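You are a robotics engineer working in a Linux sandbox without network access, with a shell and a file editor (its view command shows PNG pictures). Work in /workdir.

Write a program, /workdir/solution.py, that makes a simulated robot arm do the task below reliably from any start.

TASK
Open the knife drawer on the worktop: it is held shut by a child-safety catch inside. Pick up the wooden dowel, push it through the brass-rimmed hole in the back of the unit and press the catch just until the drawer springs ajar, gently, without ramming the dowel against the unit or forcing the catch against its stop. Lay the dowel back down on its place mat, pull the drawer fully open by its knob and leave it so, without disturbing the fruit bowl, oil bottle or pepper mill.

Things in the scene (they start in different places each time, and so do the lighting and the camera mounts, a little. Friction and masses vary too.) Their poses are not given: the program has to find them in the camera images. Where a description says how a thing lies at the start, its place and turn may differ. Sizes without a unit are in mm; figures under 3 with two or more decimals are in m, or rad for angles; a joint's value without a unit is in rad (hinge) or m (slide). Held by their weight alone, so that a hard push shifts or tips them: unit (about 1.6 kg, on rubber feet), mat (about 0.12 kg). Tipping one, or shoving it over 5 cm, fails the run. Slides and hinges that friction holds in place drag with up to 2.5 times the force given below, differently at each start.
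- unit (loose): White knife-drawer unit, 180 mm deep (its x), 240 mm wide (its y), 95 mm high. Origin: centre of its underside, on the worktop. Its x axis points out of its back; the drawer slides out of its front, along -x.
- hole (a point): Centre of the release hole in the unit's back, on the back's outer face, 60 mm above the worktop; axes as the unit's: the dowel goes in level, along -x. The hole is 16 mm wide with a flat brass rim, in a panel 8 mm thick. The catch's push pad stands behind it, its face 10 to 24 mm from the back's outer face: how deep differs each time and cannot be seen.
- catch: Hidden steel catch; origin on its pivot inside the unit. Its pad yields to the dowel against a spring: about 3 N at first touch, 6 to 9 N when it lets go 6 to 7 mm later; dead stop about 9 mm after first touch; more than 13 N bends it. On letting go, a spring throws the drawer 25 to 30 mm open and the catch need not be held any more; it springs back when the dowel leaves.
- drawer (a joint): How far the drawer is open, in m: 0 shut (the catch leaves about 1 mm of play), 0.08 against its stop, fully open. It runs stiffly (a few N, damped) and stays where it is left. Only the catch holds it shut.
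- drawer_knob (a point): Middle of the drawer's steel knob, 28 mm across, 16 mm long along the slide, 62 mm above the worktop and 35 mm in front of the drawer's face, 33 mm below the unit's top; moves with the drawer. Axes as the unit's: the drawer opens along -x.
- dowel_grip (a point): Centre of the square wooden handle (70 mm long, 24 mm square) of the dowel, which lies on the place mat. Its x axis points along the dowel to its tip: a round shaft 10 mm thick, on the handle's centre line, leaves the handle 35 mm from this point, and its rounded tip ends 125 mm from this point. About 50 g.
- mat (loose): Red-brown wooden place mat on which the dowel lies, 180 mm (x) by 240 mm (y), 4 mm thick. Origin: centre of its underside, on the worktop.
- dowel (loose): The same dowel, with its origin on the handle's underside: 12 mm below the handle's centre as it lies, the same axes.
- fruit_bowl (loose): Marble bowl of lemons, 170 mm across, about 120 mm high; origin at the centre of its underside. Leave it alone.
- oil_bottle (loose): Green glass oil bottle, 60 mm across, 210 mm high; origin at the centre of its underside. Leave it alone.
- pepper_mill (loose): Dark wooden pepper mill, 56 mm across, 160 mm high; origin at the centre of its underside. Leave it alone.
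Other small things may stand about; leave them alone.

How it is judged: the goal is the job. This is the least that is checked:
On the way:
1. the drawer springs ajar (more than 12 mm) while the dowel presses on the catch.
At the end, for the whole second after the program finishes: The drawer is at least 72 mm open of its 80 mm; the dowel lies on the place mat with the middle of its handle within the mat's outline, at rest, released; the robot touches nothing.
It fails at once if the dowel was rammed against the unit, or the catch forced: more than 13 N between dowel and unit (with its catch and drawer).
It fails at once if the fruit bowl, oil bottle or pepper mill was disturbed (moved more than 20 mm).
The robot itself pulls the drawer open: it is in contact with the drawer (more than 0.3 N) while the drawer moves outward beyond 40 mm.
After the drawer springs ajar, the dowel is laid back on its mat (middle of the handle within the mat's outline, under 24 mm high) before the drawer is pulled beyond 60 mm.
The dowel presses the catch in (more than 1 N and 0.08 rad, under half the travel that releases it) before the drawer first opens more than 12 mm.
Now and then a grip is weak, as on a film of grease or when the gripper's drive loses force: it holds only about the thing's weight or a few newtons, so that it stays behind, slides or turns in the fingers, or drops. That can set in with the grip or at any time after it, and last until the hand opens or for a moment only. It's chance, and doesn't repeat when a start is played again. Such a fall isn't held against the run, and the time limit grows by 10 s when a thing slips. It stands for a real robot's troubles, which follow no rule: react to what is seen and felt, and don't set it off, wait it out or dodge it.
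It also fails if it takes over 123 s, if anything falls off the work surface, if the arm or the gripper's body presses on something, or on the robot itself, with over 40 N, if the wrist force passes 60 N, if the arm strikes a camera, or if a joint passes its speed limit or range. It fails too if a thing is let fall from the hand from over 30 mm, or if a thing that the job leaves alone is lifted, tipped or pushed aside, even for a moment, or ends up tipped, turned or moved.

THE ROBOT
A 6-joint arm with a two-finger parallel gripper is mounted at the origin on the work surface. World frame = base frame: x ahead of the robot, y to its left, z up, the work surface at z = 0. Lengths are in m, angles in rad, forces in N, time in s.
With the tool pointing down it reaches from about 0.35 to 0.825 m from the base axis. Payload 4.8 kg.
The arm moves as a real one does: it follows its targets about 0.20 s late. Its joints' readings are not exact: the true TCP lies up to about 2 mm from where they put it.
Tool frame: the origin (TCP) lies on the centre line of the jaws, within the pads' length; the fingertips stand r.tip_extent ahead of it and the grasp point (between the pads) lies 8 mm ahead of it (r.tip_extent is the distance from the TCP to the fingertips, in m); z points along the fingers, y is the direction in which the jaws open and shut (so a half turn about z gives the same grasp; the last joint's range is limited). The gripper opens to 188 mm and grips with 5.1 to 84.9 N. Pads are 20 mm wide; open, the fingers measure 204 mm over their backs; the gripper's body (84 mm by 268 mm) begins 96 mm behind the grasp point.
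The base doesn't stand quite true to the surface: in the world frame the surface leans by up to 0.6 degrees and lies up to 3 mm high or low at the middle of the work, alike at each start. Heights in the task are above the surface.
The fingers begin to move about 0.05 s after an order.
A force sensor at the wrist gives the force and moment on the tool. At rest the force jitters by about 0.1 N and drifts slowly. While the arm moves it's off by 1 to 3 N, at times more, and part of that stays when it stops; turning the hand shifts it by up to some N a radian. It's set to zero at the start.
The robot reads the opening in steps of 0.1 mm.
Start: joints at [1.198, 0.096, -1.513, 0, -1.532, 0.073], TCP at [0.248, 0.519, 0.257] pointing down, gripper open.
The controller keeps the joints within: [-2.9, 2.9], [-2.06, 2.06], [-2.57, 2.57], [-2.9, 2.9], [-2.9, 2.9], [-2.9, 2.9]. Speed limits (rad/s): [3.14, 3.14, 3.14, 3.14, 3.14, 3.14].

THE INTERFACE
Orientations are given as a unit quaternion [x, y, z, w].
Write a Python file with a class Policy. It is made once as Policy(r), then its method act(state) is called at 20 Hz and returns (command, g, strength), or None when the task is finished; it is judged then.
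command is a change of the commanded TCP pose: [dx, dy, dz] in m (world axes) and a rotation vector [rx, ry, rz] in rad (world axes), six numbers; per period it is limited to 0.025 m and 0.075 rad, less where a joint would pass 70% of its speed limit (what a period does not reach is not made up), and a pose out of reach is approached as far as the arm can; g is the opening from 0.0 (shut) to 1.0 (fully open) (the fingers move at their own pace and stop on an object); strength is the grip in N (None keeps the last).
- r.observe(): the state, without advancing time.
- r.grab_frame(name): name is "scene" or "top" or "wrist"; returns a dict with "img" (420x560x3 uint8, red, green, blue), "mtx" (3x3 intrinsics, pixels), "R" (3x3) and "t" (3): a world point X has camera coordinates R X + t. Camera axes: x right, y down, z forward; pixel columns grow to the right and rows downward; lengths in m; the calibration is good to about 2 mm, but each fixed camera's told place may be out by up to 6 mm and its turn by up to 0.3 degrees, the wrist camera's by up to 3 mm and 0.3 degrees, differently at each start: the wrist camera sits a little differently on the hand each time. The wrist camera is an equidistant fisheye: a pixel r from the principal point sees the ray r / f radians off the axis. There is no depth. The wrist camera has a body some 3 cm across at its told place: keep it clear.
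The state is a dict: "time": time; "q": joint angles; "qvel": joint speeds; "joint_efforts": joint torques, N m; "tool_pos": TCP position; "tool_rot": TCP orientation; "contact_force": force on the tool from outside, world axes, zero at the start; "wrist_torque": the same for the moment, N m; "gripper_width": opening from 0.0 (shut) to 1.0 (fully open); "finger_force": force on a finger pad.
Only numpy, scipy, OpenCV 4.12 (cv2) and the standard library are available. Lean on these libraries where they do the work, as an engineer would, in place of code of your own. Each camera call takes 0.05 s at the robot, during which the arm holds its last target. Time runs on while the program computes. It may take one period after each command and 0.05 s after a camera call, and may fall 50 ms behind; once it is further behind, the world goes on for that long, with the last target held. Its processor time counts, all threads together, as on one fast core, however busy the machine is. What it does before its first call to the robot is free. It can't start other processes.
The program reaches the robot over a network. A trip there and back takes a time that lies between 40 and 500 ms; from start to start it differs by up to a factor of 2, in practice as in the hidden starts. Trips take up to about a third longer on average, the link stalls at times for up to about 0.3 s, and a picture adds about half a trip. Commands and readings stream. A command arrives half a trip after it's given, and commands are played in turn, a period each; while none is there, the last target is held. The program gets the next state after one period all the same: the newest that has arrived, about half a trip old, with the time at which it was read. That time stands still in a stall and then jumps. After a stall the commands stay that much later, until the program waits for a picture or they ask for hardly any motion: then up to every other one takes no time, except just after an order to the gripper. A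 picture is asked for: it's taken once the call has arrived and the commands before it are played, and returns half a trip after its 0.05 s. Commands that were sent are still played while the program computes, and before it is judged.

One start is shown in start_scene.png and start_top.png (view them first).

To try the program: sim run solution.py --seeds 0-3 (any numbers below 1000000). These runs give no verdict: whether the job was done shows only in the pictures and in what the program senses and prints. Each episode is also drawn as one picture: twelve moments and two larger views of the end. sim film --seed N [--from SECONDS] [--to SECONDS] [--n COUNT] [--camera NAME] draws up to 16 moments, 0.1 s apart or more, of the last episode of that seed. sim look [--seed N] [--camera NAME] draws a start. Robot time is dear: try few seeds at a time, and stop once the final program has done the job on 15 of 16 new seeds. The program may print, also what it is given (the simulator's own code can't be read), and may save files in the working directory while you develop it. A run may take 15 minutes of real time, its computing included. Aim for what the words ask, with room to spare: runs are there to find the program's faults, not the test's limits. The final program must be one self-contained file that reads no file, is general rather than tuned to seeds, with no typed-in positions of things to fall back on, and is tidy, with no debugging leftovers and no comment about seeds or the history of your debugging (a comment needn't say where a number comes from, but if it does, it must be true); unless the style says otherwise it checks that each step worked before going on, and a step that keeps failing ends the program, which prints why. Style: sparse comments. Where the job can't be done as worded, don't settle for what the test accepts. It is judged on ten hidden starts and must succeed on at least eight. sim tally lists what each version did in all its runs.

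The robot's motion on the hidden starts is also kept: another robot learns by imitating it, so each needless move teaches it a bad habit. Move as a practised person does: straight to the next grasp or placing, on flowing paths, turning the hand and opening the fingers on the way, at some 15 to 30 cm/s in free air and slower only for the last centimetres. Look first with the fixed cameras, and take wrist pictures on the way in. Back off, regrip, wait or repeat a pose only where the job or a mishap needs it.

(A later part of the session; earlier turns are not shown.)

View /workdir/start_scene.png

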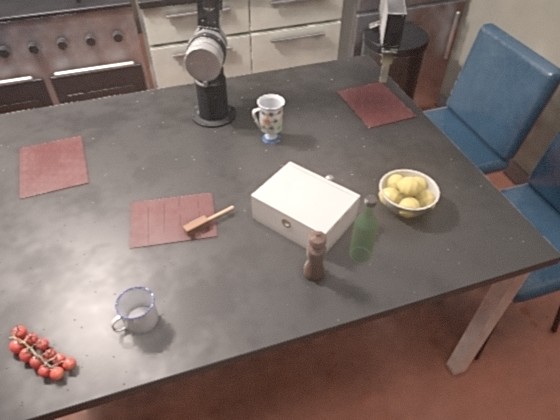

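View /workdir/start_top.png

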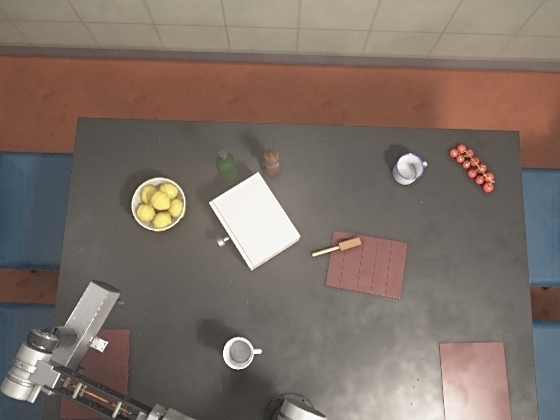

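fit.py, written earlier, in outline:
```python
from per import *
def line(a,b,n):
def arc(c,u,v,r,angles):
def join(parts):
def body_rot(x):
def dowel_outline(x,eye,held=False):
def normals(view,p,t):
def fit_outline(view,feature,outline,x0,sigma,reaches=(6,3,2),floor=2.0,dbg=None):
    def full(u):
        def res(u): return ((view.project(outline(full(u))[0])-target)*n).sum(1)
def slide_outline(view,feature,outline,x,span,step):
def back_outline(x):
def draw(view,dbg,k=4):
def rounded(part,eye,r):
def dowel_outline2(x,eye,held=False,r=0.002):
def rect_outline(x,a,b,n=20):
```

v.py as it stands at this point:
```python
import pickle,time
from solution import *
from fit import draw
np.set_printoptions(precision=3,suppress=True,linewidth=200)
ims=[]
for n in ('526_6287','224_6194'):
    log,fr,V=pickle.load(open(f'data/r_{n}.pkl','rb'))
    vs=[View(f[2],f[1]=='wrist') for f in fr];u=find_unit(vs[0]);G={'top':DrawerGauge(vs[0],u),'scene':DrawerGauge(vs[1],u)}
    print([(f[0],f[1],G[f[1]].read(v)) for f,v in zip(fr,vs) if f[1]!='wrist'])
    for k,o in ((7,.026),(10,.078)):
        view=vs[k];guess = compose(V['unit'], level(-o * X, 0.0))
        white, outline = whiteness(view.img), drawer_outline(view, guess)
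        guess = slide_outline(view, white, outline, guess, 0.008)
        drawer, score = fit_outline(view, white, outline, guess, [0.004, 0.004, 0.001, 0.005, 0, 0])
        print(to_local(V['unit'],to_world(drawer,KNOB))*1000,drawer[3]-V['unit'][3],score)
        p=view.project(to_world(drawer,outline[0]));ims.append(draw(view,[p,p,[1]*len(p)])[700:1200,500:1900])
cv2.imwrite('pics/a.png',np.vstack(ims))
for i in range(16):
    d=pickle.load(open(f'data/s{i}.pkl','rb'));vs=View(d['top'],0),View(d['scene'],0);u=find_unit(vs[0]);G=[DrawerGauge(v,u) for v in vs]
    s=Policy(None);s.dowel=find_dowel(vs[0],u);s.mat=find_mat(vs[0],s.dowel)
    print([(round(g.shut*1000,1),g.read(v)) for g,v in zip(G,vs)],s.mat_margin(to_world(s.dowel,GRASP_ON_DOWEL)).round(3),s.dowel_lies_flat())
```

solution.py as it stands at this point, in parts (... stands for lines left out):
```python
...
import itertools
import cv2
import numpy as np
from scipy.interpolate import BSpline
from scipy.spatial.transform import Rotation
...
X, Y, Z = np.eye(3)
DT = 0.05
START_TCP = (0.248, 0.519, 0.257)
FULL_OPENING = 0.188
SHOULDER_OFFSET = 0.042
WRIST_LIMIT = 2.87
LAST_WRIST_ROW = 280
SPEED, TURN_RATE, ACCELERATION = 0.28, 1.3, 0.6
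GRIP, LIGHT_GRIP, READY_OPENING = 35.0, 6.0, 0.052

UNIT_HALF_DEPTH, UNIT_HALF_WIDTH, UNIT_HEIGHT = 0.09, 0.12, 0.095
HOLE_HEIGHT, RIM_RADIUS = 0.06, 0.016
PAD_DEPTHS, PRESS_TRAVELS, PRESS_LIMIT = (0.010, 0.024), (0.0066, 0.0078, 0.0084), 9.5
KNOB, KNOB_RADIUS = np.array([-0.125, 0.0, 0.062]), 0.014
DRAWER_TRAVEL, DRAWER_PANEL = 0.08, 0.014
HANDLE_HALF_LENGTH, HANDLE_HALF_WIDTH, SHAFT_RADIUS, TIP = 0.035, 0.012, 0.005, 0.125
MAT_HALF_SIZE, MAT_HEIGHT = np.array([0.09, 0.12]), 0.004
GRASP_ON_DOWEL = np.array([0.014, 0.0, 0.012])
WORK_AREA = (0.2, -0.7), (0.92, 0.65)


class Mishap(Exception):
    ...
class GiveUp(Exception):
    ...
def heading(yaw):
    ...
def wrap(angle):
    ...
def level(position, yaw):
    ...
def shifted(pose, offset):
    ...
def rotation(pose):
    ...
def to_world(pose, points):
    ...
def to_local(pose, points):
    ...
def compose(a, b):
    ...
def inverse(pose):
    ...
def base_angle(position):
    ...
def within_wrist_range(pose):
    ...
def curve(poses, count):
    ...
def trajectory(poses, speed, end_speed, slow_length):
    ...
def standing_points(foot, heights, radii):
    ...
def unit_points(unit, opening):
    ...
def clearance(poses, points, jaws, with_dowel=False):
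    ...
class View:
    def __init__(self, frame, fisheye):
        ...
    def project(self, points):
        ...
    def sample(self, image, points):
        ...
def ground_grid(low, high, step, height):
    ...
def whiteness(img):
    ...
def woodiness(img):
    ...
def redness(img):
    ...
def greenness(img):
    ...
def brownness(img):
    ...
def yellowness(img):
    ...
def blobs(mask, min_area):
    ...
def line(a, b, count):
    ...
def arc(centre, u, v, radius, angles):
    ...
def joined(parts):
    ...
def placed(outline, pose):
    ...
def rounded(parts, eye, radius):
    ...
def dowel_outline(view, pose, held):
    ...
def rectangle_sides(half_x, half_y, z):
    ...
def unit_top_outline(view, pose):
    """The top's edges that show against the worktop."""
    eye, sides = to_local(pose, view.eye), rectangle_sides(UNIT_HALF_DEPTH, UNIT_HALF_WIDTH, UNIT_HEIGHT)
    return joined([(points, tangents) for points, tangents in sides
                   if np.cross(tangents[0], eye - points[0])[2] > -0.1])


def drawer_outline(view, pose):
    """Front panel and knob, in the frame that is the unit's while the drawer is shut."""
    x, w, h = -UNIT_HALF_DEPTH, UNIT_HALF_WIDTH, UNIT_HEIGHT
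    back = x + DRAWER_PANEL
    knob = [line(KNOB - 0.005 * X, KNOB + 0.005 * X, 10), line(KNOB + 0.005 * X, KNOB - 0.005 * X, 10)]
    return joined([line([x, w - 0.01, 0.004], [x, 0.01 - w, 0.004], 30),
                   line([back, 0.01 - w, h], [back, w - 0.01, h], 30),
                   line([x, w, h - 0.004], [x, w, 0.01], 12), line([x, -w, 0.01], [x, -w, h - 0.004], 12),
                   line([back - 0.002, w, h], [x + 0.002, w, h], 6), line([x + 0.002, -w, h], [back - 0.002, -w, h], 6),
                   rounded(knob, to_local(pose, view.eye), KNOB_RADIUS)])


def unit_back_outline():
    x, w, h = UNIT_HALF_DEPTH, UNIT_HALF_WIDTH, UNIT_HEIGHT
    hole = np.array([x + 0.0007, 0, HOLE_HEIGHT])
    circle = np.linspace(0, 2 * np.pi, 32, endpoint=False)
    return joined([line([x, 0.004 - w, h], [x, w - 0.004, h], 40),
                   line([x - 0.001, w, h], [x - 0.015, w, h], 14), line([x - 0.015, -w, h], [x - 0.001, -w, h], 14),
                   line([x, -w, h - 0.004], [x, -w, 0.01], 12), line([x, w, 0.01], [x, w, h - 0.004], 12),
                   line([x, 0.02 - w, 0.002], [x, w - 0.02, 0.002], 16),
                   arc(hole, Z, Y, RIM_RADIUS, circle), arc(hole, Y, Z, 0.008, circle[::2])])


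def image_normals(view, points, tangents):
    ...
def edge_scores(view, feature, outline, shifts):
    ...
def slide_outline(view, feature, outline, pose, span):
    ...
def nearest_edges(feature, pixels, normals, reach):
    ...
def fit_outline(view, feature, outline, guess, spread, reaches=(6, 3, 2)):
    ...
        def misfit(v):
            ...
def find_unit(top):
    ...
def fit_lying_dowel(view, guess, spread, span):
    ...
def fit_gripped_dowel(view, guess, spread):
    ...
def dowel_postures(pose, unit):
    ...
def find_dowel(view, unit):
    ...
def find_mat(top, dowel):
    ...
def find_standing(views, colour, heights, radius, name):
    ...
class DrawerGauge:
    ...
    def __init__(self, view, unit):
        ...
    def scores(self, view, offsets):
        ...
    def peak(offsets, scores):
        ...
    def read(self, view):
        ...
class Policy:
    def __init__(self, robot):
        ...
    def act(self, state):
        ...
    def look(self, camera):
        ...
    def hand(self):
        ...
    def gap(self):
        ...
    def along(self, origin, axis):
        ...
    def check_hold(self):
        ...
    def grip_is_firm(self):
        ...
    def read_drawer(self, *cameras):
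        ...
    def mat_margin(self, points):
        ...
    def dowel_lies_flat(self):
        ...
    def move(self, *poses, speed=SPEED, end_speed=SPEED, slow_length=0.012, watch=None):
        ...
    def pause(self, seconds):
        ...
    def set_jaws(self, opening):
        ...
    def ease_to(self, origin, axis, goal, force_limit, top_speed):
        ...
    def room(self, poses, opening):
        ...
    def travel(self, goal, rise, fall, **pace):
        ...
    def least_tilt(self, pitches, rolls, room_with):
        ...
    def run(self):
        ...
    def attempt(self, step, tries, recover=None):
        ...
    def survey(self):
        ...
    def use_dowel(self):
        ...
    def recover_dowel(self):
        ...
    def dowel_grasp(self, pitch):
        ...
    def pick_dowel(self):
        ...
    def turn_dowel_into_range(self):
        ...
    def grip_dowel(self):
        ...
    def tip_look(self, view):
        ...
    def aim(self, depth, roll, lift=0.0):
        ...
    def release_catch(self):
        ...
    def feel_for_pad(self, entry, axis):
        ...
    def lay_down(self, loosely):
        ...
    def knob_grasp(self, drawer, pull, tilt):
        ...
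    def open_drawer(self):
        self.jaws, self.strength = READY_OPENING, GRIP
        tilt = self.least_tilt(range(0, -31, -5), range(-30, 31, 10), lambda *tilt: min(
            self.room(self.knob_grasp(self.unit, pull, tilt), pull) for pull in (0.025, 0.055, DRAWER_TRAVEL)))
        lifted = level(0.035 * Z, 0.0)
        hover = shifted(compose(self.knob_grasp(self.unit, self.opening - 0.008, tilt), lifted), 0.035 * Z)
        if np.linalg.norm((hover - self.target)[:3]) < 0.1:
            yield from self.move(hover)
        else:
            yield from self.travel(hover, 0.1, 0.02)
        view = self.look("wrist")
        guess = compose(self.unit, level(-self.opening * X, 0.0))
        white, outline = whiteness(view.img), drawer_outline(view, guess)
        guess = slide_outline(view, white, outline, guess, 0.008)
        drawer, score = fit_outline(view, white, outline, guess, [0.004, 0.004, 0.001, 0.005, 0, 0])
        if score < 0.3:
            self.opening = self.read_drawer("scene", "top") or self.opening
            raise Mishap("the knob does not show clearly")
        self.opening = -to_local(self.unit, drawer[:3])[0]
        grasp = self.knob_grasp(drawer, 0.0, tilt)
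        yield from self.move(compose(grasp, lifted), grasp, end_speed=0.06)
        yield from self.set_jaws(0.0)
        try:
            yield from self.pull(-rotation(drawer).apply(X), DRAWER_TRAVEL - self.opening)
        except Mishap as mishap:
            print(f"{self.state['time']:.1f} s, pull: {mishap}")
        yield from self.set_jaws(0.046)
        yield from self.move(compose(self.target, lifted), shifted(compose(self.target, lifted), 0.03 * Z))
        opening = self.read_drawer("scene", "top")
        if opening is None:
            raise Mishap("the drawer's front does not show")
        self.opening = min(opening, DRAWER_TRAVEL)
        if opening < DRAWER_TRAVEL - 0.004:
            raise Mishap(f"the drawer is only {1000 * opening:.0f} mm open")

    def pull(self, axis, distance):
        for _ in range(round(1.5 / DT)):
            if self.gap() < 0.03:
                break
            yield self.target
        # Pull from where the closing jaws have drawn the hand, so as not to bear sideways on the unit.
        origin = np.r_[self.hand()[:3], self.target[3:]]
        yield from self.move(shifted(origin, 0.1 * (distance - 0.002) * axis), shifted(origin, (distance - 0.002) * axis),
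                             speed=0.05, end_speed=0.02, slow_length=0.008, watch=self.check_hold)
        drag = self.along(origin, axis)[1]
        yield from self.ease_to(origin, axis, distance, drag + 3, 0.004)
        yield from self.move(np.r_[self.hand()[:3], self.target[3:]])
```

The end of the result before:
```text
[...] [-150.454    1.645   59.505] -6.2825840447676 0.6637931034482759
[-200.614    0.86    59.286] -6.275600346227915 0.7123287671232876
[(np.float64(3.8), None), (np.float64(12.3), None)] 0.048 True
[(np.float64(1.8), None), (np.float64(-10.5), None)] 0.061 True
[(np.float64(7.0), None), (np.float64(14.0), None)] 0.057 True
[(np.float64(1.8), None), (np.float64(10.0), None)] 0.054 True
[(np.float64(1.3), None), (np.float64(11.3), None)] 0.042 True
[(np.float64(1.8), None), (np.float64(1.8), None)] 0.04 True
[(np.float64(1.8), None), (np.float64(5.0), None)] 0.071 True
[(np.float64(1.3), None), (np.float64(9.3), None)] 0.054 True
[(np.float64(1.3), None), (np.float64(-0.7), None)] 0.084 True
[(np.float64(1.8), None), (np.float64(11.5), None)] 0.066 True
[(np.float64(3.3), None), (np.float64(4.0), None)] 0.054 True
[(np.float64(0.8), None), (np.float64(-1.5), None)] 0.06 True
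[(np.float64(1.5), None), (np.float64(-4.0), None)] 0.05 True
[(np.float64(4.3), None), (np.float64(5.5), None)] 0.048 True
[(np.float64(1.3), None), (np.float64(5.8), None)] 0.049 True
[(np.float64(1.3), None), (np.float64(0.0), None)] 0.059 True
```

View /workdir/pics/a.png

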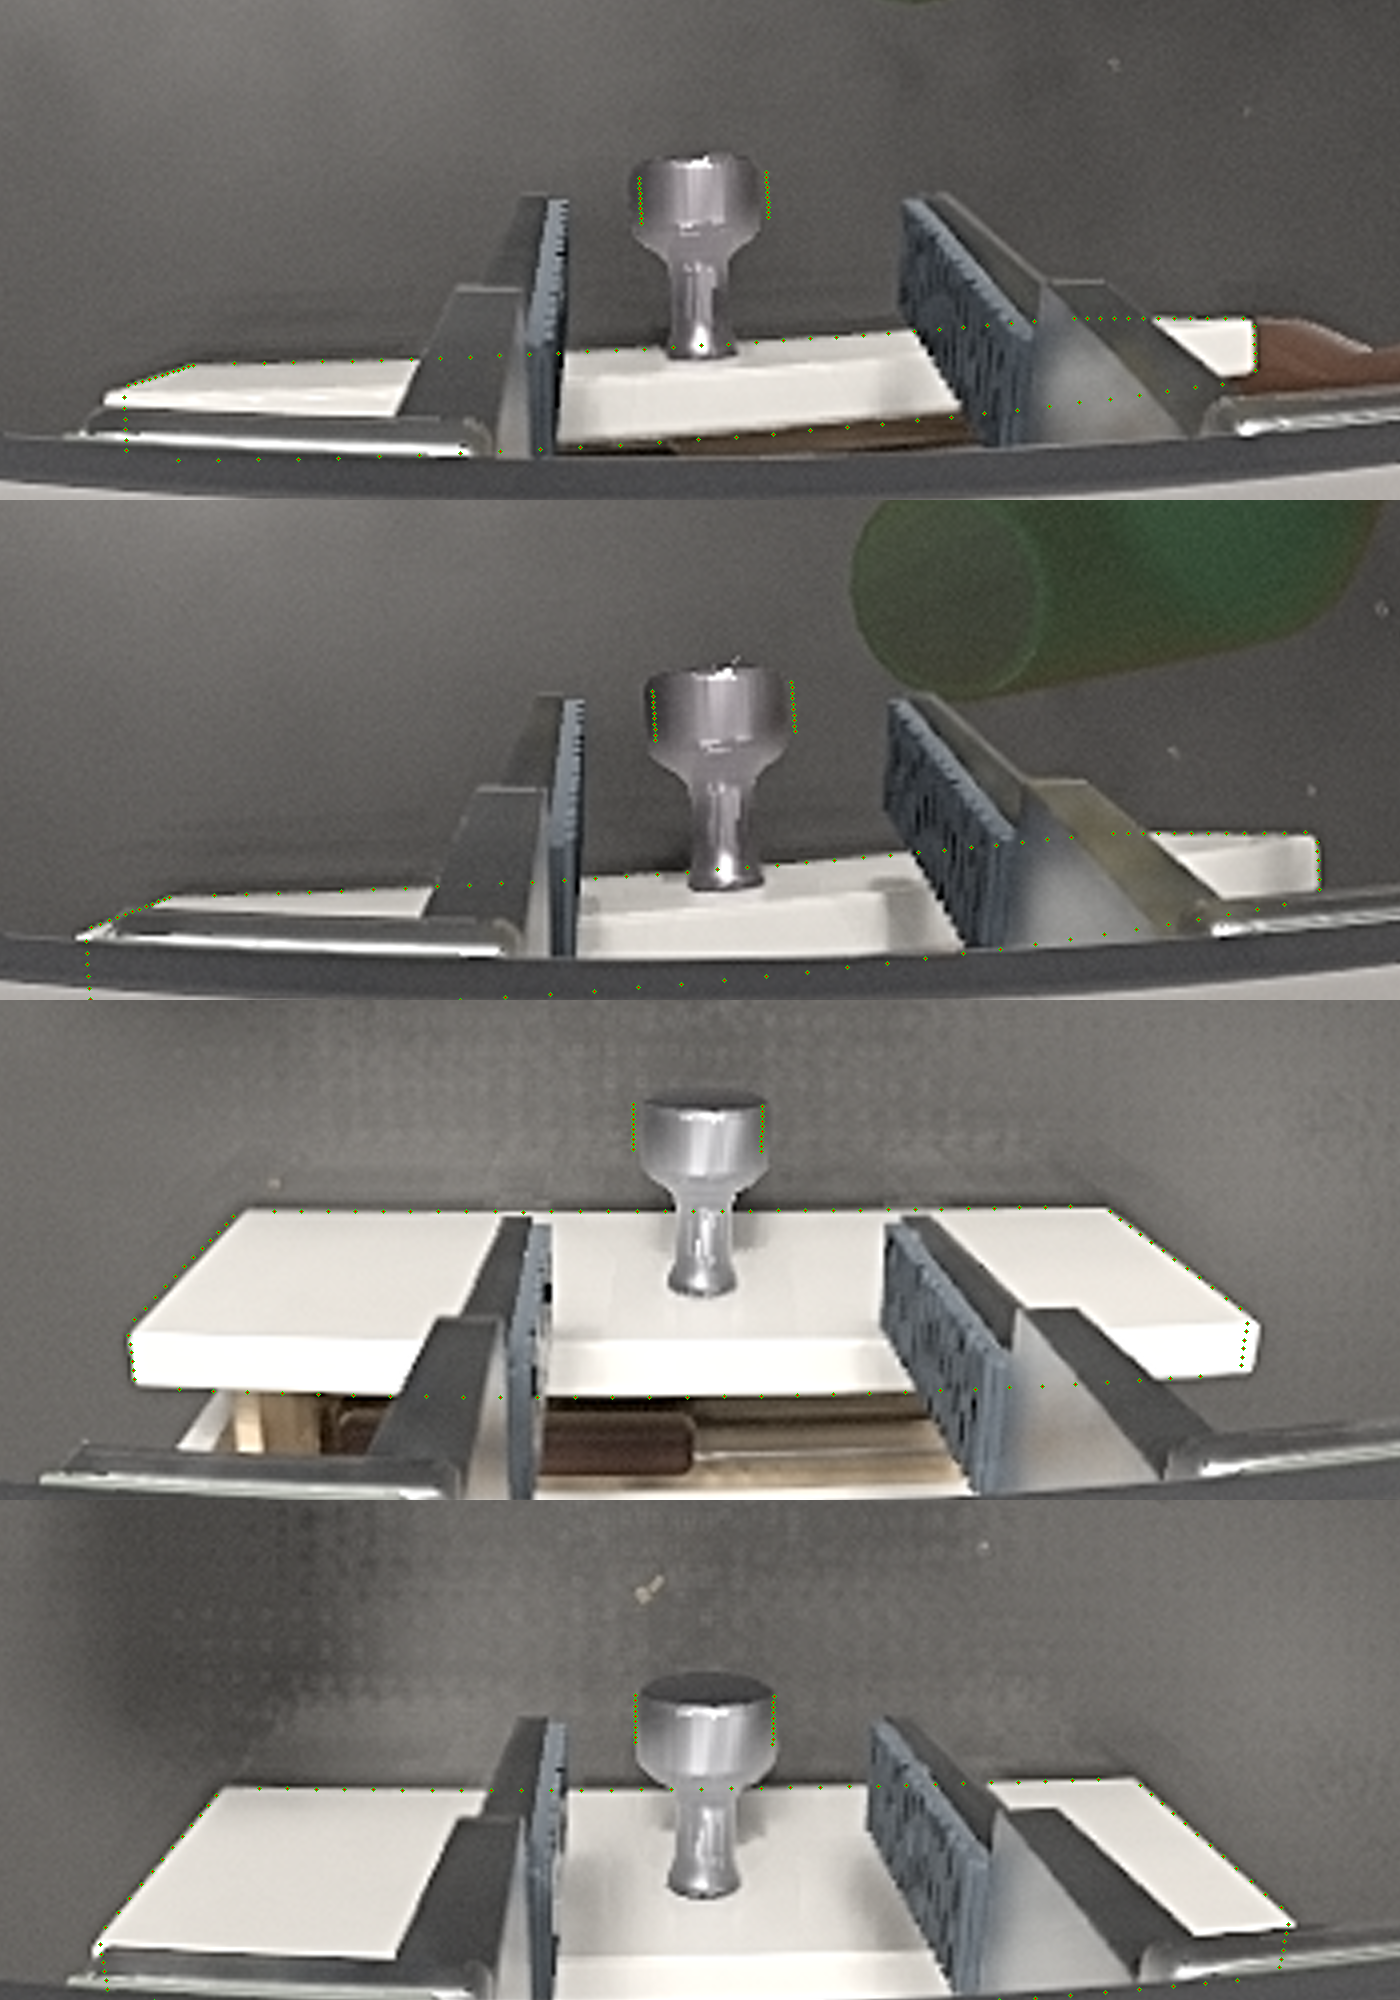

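```bash
cd /workdir; cat > v.py <<'E'
import pickle,time
from solution import *
import fit
np.set_printoptions(precision=2,suppress=True,linewidth=200)
for n in ('526_6287','224_6194'):
    log,fr,V=pickle.load(open(f'data/r_{n}.pkl','rb'))
    vs=[View(f[2],f[1]=='wrist') for f in fr];u=V['unit']
    for k,o in ((7,.026),(10,.077)):
        v=vs[k]
        def ol(q):
            x,y,yaw,w,z0,h,th,dz=q; x=-0.09-x;back=x+th
            parts=[line([x, w - 0.01, z0], [x, 0.01 - w, z0], 40),line([back, 0.01 - w, h], [back, w - 0.01, h], 30),line([x, w, h - 0.004], [x, w, 0.01], 12), line([x, -w, 0.01], [x, -w, h - 0.004], 12),
                   line([back - 0.002, w, h], [x + 0.002, w, h], 6), line([x + 0.002, -w, h], [back - 0.002, -w, h], 6),line([x, w - 0.01, h], [x, 0.01 - w, h], 30)]
            return placed(joined(parts),compose(u,np.r_[0,y,dz,yaw,0,0]))
        for sig in ([.003,.003,.005,.003,.003,0,.002,0],[.003,.003,.005,0,.003,0,.002,0.003]):
          x,q=fit.fit_outline(v,whiteness(v.img),ol,[o,0.002,0,.121,.004,.095,.014,0],sig,reaches=(5,4,3,2),floor=8);print(n,k,x*1000,round(q,2))
E
python3 v.py
```

```text
526_6287 7 [ 26.21   2.43  -1.49 120.01  -0.01  95.    12.34   0.  ] 0.59
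526_6287 7 [ 26.09   2.96  -1.3  121.    -0.36  95.    12.44  -1.93] 0.59
526_6287 10 [ 79.04   1.48   3.36 120.63  -1.56  95.    15.66   0.  ] 0.52
526_6287 10 [ 79.01   1.5    3.51 121.    -1.65  95.    15.85  -0.51] 0.54
224_6194 7 [ 24.85   3.01  -1.07 120.16  -0.09  95.    11.95   0.  ] 0.88
224_6194 7 [ 24.22   3.18  -1.01 121.    -0.72  95.    12.03  -1.64] 0.88
224_6194 10 [ 75.61   2.33   3.93 119.82   1.18  95.    10.69   0.  ] 0.76
224_6194 10 [ 74.57   2.52   3.91 121.     0.24  95.    10.76  -2.02] 0.75
```

```bash
cd /workdir; python3 - <<'E'
s=open('solution.py').read()
a=s.index("def drawer_outline"); b=s.index("def unit_back_outline")
s=s[:a]+'''def drawer_outline():
    """The front panel, in the frame that is the unit's while the drawer is shut."""
    x, w, h = -UNIT_HALF_DEPTH, UNIT_HALF_WIDTH, UNIT_HEIGHT
    back = x + DRAWER_PANEL
    return joined([line([x, w - 0.01, 0], [x, 0.01 - w, 0], 30), line([back, 0.01 - w, h], [back, w - 0.01, h], 30),
                   line([x, w, h - 0.004], [x, w, 0.01], 16), line([x, -w, 0.01], [x, -w, h - 0.004], 16),
                   line([back - 0.002, w, h], [x + 0.002, w, h], 8), line([x + 0.002, -w, h], [back - 0.002, -w, h], 8)])


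'''+s[b:]
s=s.replace("drawer_outline(view, guess)","drawer_outline()").replace("DRAWER_PANEL = 0.08, 0.014","DRAWER_PANEL = 0.08, 0.012")
s=s.replace("KNOB, KNOB_RADIUS = np.array([-0.125, 0.0, 0.062]), 0.014","KNOB = np.array([-0.125, 0.0, 0.062])")
s=s.replace("yield from self.ease_to(origin, axis, distance, drag + 3, 0.004)","yield from self.ease_to(origin, axis, distance + 0.001, drag + 3, 0.004)")
open('solution.py','w').write(s)
E
cat solution.py devtail.py > dev.py; sim run dev.py --seeds 12,2,6,7 | tee out.txt
```

```text
seed 12: ran (81.74 s, 0.21 s of it while the program computed)
  peaks (forces smoothed over 0.04 s; joint_speed as a share of its limit): {'wrist_N': 30.38, 'joint_speed': 0.44}
  printed:
      tip [111.4   1.4 -11.5]
      tip [115.   -0.  -27.5]
    9.9 s, use_dowel: the dowel has slipped
      tip [111.5   0.  -14.2]
      tip [114.7  -1.3 -28.1]
    19.7 s, use_dowel: the dowel has slipped
      tip [113.6  -0.6 -21.7]
      tip [114.8  -1.1 -28.1]
    28.3 s, use_dowel: the dowel has slipped
      tip [114.8  -0.8 -25.6]
      tip [114.7  -0.8 -26.1]
    39.9 s, use_dowel: the dowel met the rim
      tip [111.5  -0.8 -11.4]
      tip [111.3  -0.6 -11. ]
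      gauge 0.02350000000000001
      tilt [-15. -10.] 1.05
      gauge 0.07500000000000005
    68.2 s, open_drawer: the drawer is only 75 mm open
      tilt [-15. -10.] 1.05
      gauge 0.07500000000000005
    72.3 s, open_drawer: the drawer is only 75 mm open
      tilt [-15. -10.] 1.05
      gauge 0.07500000000000005
    76.3 s, open_drawer: the drawer is only 75 mm open
      tilt [-15. -10.] 1.05
      gauge 0.07525000000000005
    80.3 s, open_drawer: the drawer is only 75 mm open
    giving up: open_drawer failed 4 times
    LOG 414_6375
    find_unit:1.00 find_dowe:0.95 find_mat:1.00 pick_dowe:0.97 grip_dowe:0.93 tip_look:0.88 tip_look:0.95 lay_down:0.90 pick_dowe:0.99 grip_dowe:0.80 tip_look:0.76 tip_look:0.92 lay_down:0.93 pick_dowe:0.99 grip_dowe:0.75 tip_look:0.80 tip_look:0.95 lay_down:0.88 pick_dowe:0.94 grip_dowe:0.76 tip_look:0.93 tip_look:1.00 release_c:0.96 lay_down:0.81 pick_dowe:0.93 grip_dowe:0.97 tip_look:0.98 tip_look:0.98 release_c:0.99 lay_down:0.88 open_draw:0.87 open_draw:0.80 open_draw:0.73 open_draw:0.69
seed 2: ran (32.4 s, 0.16 s of it while the program computed)
  peaks (forces smoothed over 0.04 s; joint_speed as a share of its limit): {'wrist_N': 10.7, 'joint_speed': 0.42}
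  printed:
      tip [109.9  -1.7 -10.1]
      tilt [  0. -15.] 1.15
      tip [110.6  -2.  -12.9]
      gauge 0.022250000000000013
      gauge 0.07775000000000004
    done: the drawer is open and the dowel is on its mat
    LOG 886_6389
    find_unit:1.00 find_dowe:0.94 find_mat:1.00 pick_dowe:0.98 grip_dowe:0.97 tip_look:0.98 tip_look:0.97 release_c:0.87 lay_down:1.00 open_draw:0.90
seed 6: ran (36.28 s, 0.15 s of it while the program computed)
  peaks (forces smoothed over 0.04 s; joint_speed as a share of its limit): {'wrist_N': 7.85, 'joint_speed': 0.34}
  printed:
      tip [110.8  -0.3 -10.8]
      tip [110.8  -0.3 -10.7]
      gauge 0.024000000000000014
      gauge 0.07950000000000004
    done: the drawer is open and the dowel is on its mat
    LOG 278_6439
    find_unit:1.00 find_dowe:0.94 find_mat:0.99 pick_dowe:1.00 grip_dowe:1.00 tip_look:1.00 tip_look:1.00 release_c:0.90 lay_down:1.00 open_draw:0.93
seed 7: ran (39.42 s, 0.14 s of it while the program computed)
  peaks (forces smoothed over 0.04 s; joint_speed as a share of its limit): {'wrist_N': 9.64, 'joint_speed': 0.43}
  printed:
      tip [110.9   0.2 -11.7]
      tip [112.1  -0.4 -15.4]
    9.9 s, use_dowel: the dowel has slipped
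      tip [112.3  -0.7 -18.8]
      tip [112.   -0.4 -16.5]
      gauge 0.025750000000000012
      gauge 0.07850000000000004
    done: the drawer is open and the dowel is on its mat
    LOG 73_6383
    find_unit:1.00 find_dowe:0.89 find_mat:0.99 pick_dowe:0.96 grip_dowe:0.97 tip_look:0.97 tip_look:0.83 lay_down:0.85 pick_dowe:0.93 grip_dowe:0.86 tip_look:0.85 tip_look:0.85 release_c:0.90 lay_down:0.86 open_draw:0.91
seed 2 drawn, picture: /workdir/pics/film_26_2.png
seed 6 drawn, picture: /workdir/pics/film_26_6.png
seed 7 drawn, picture: /workdir/pics/film_26_7.png
seed 12 drawn, picture: /workdir/pics/film_26_12.png
4 run
```

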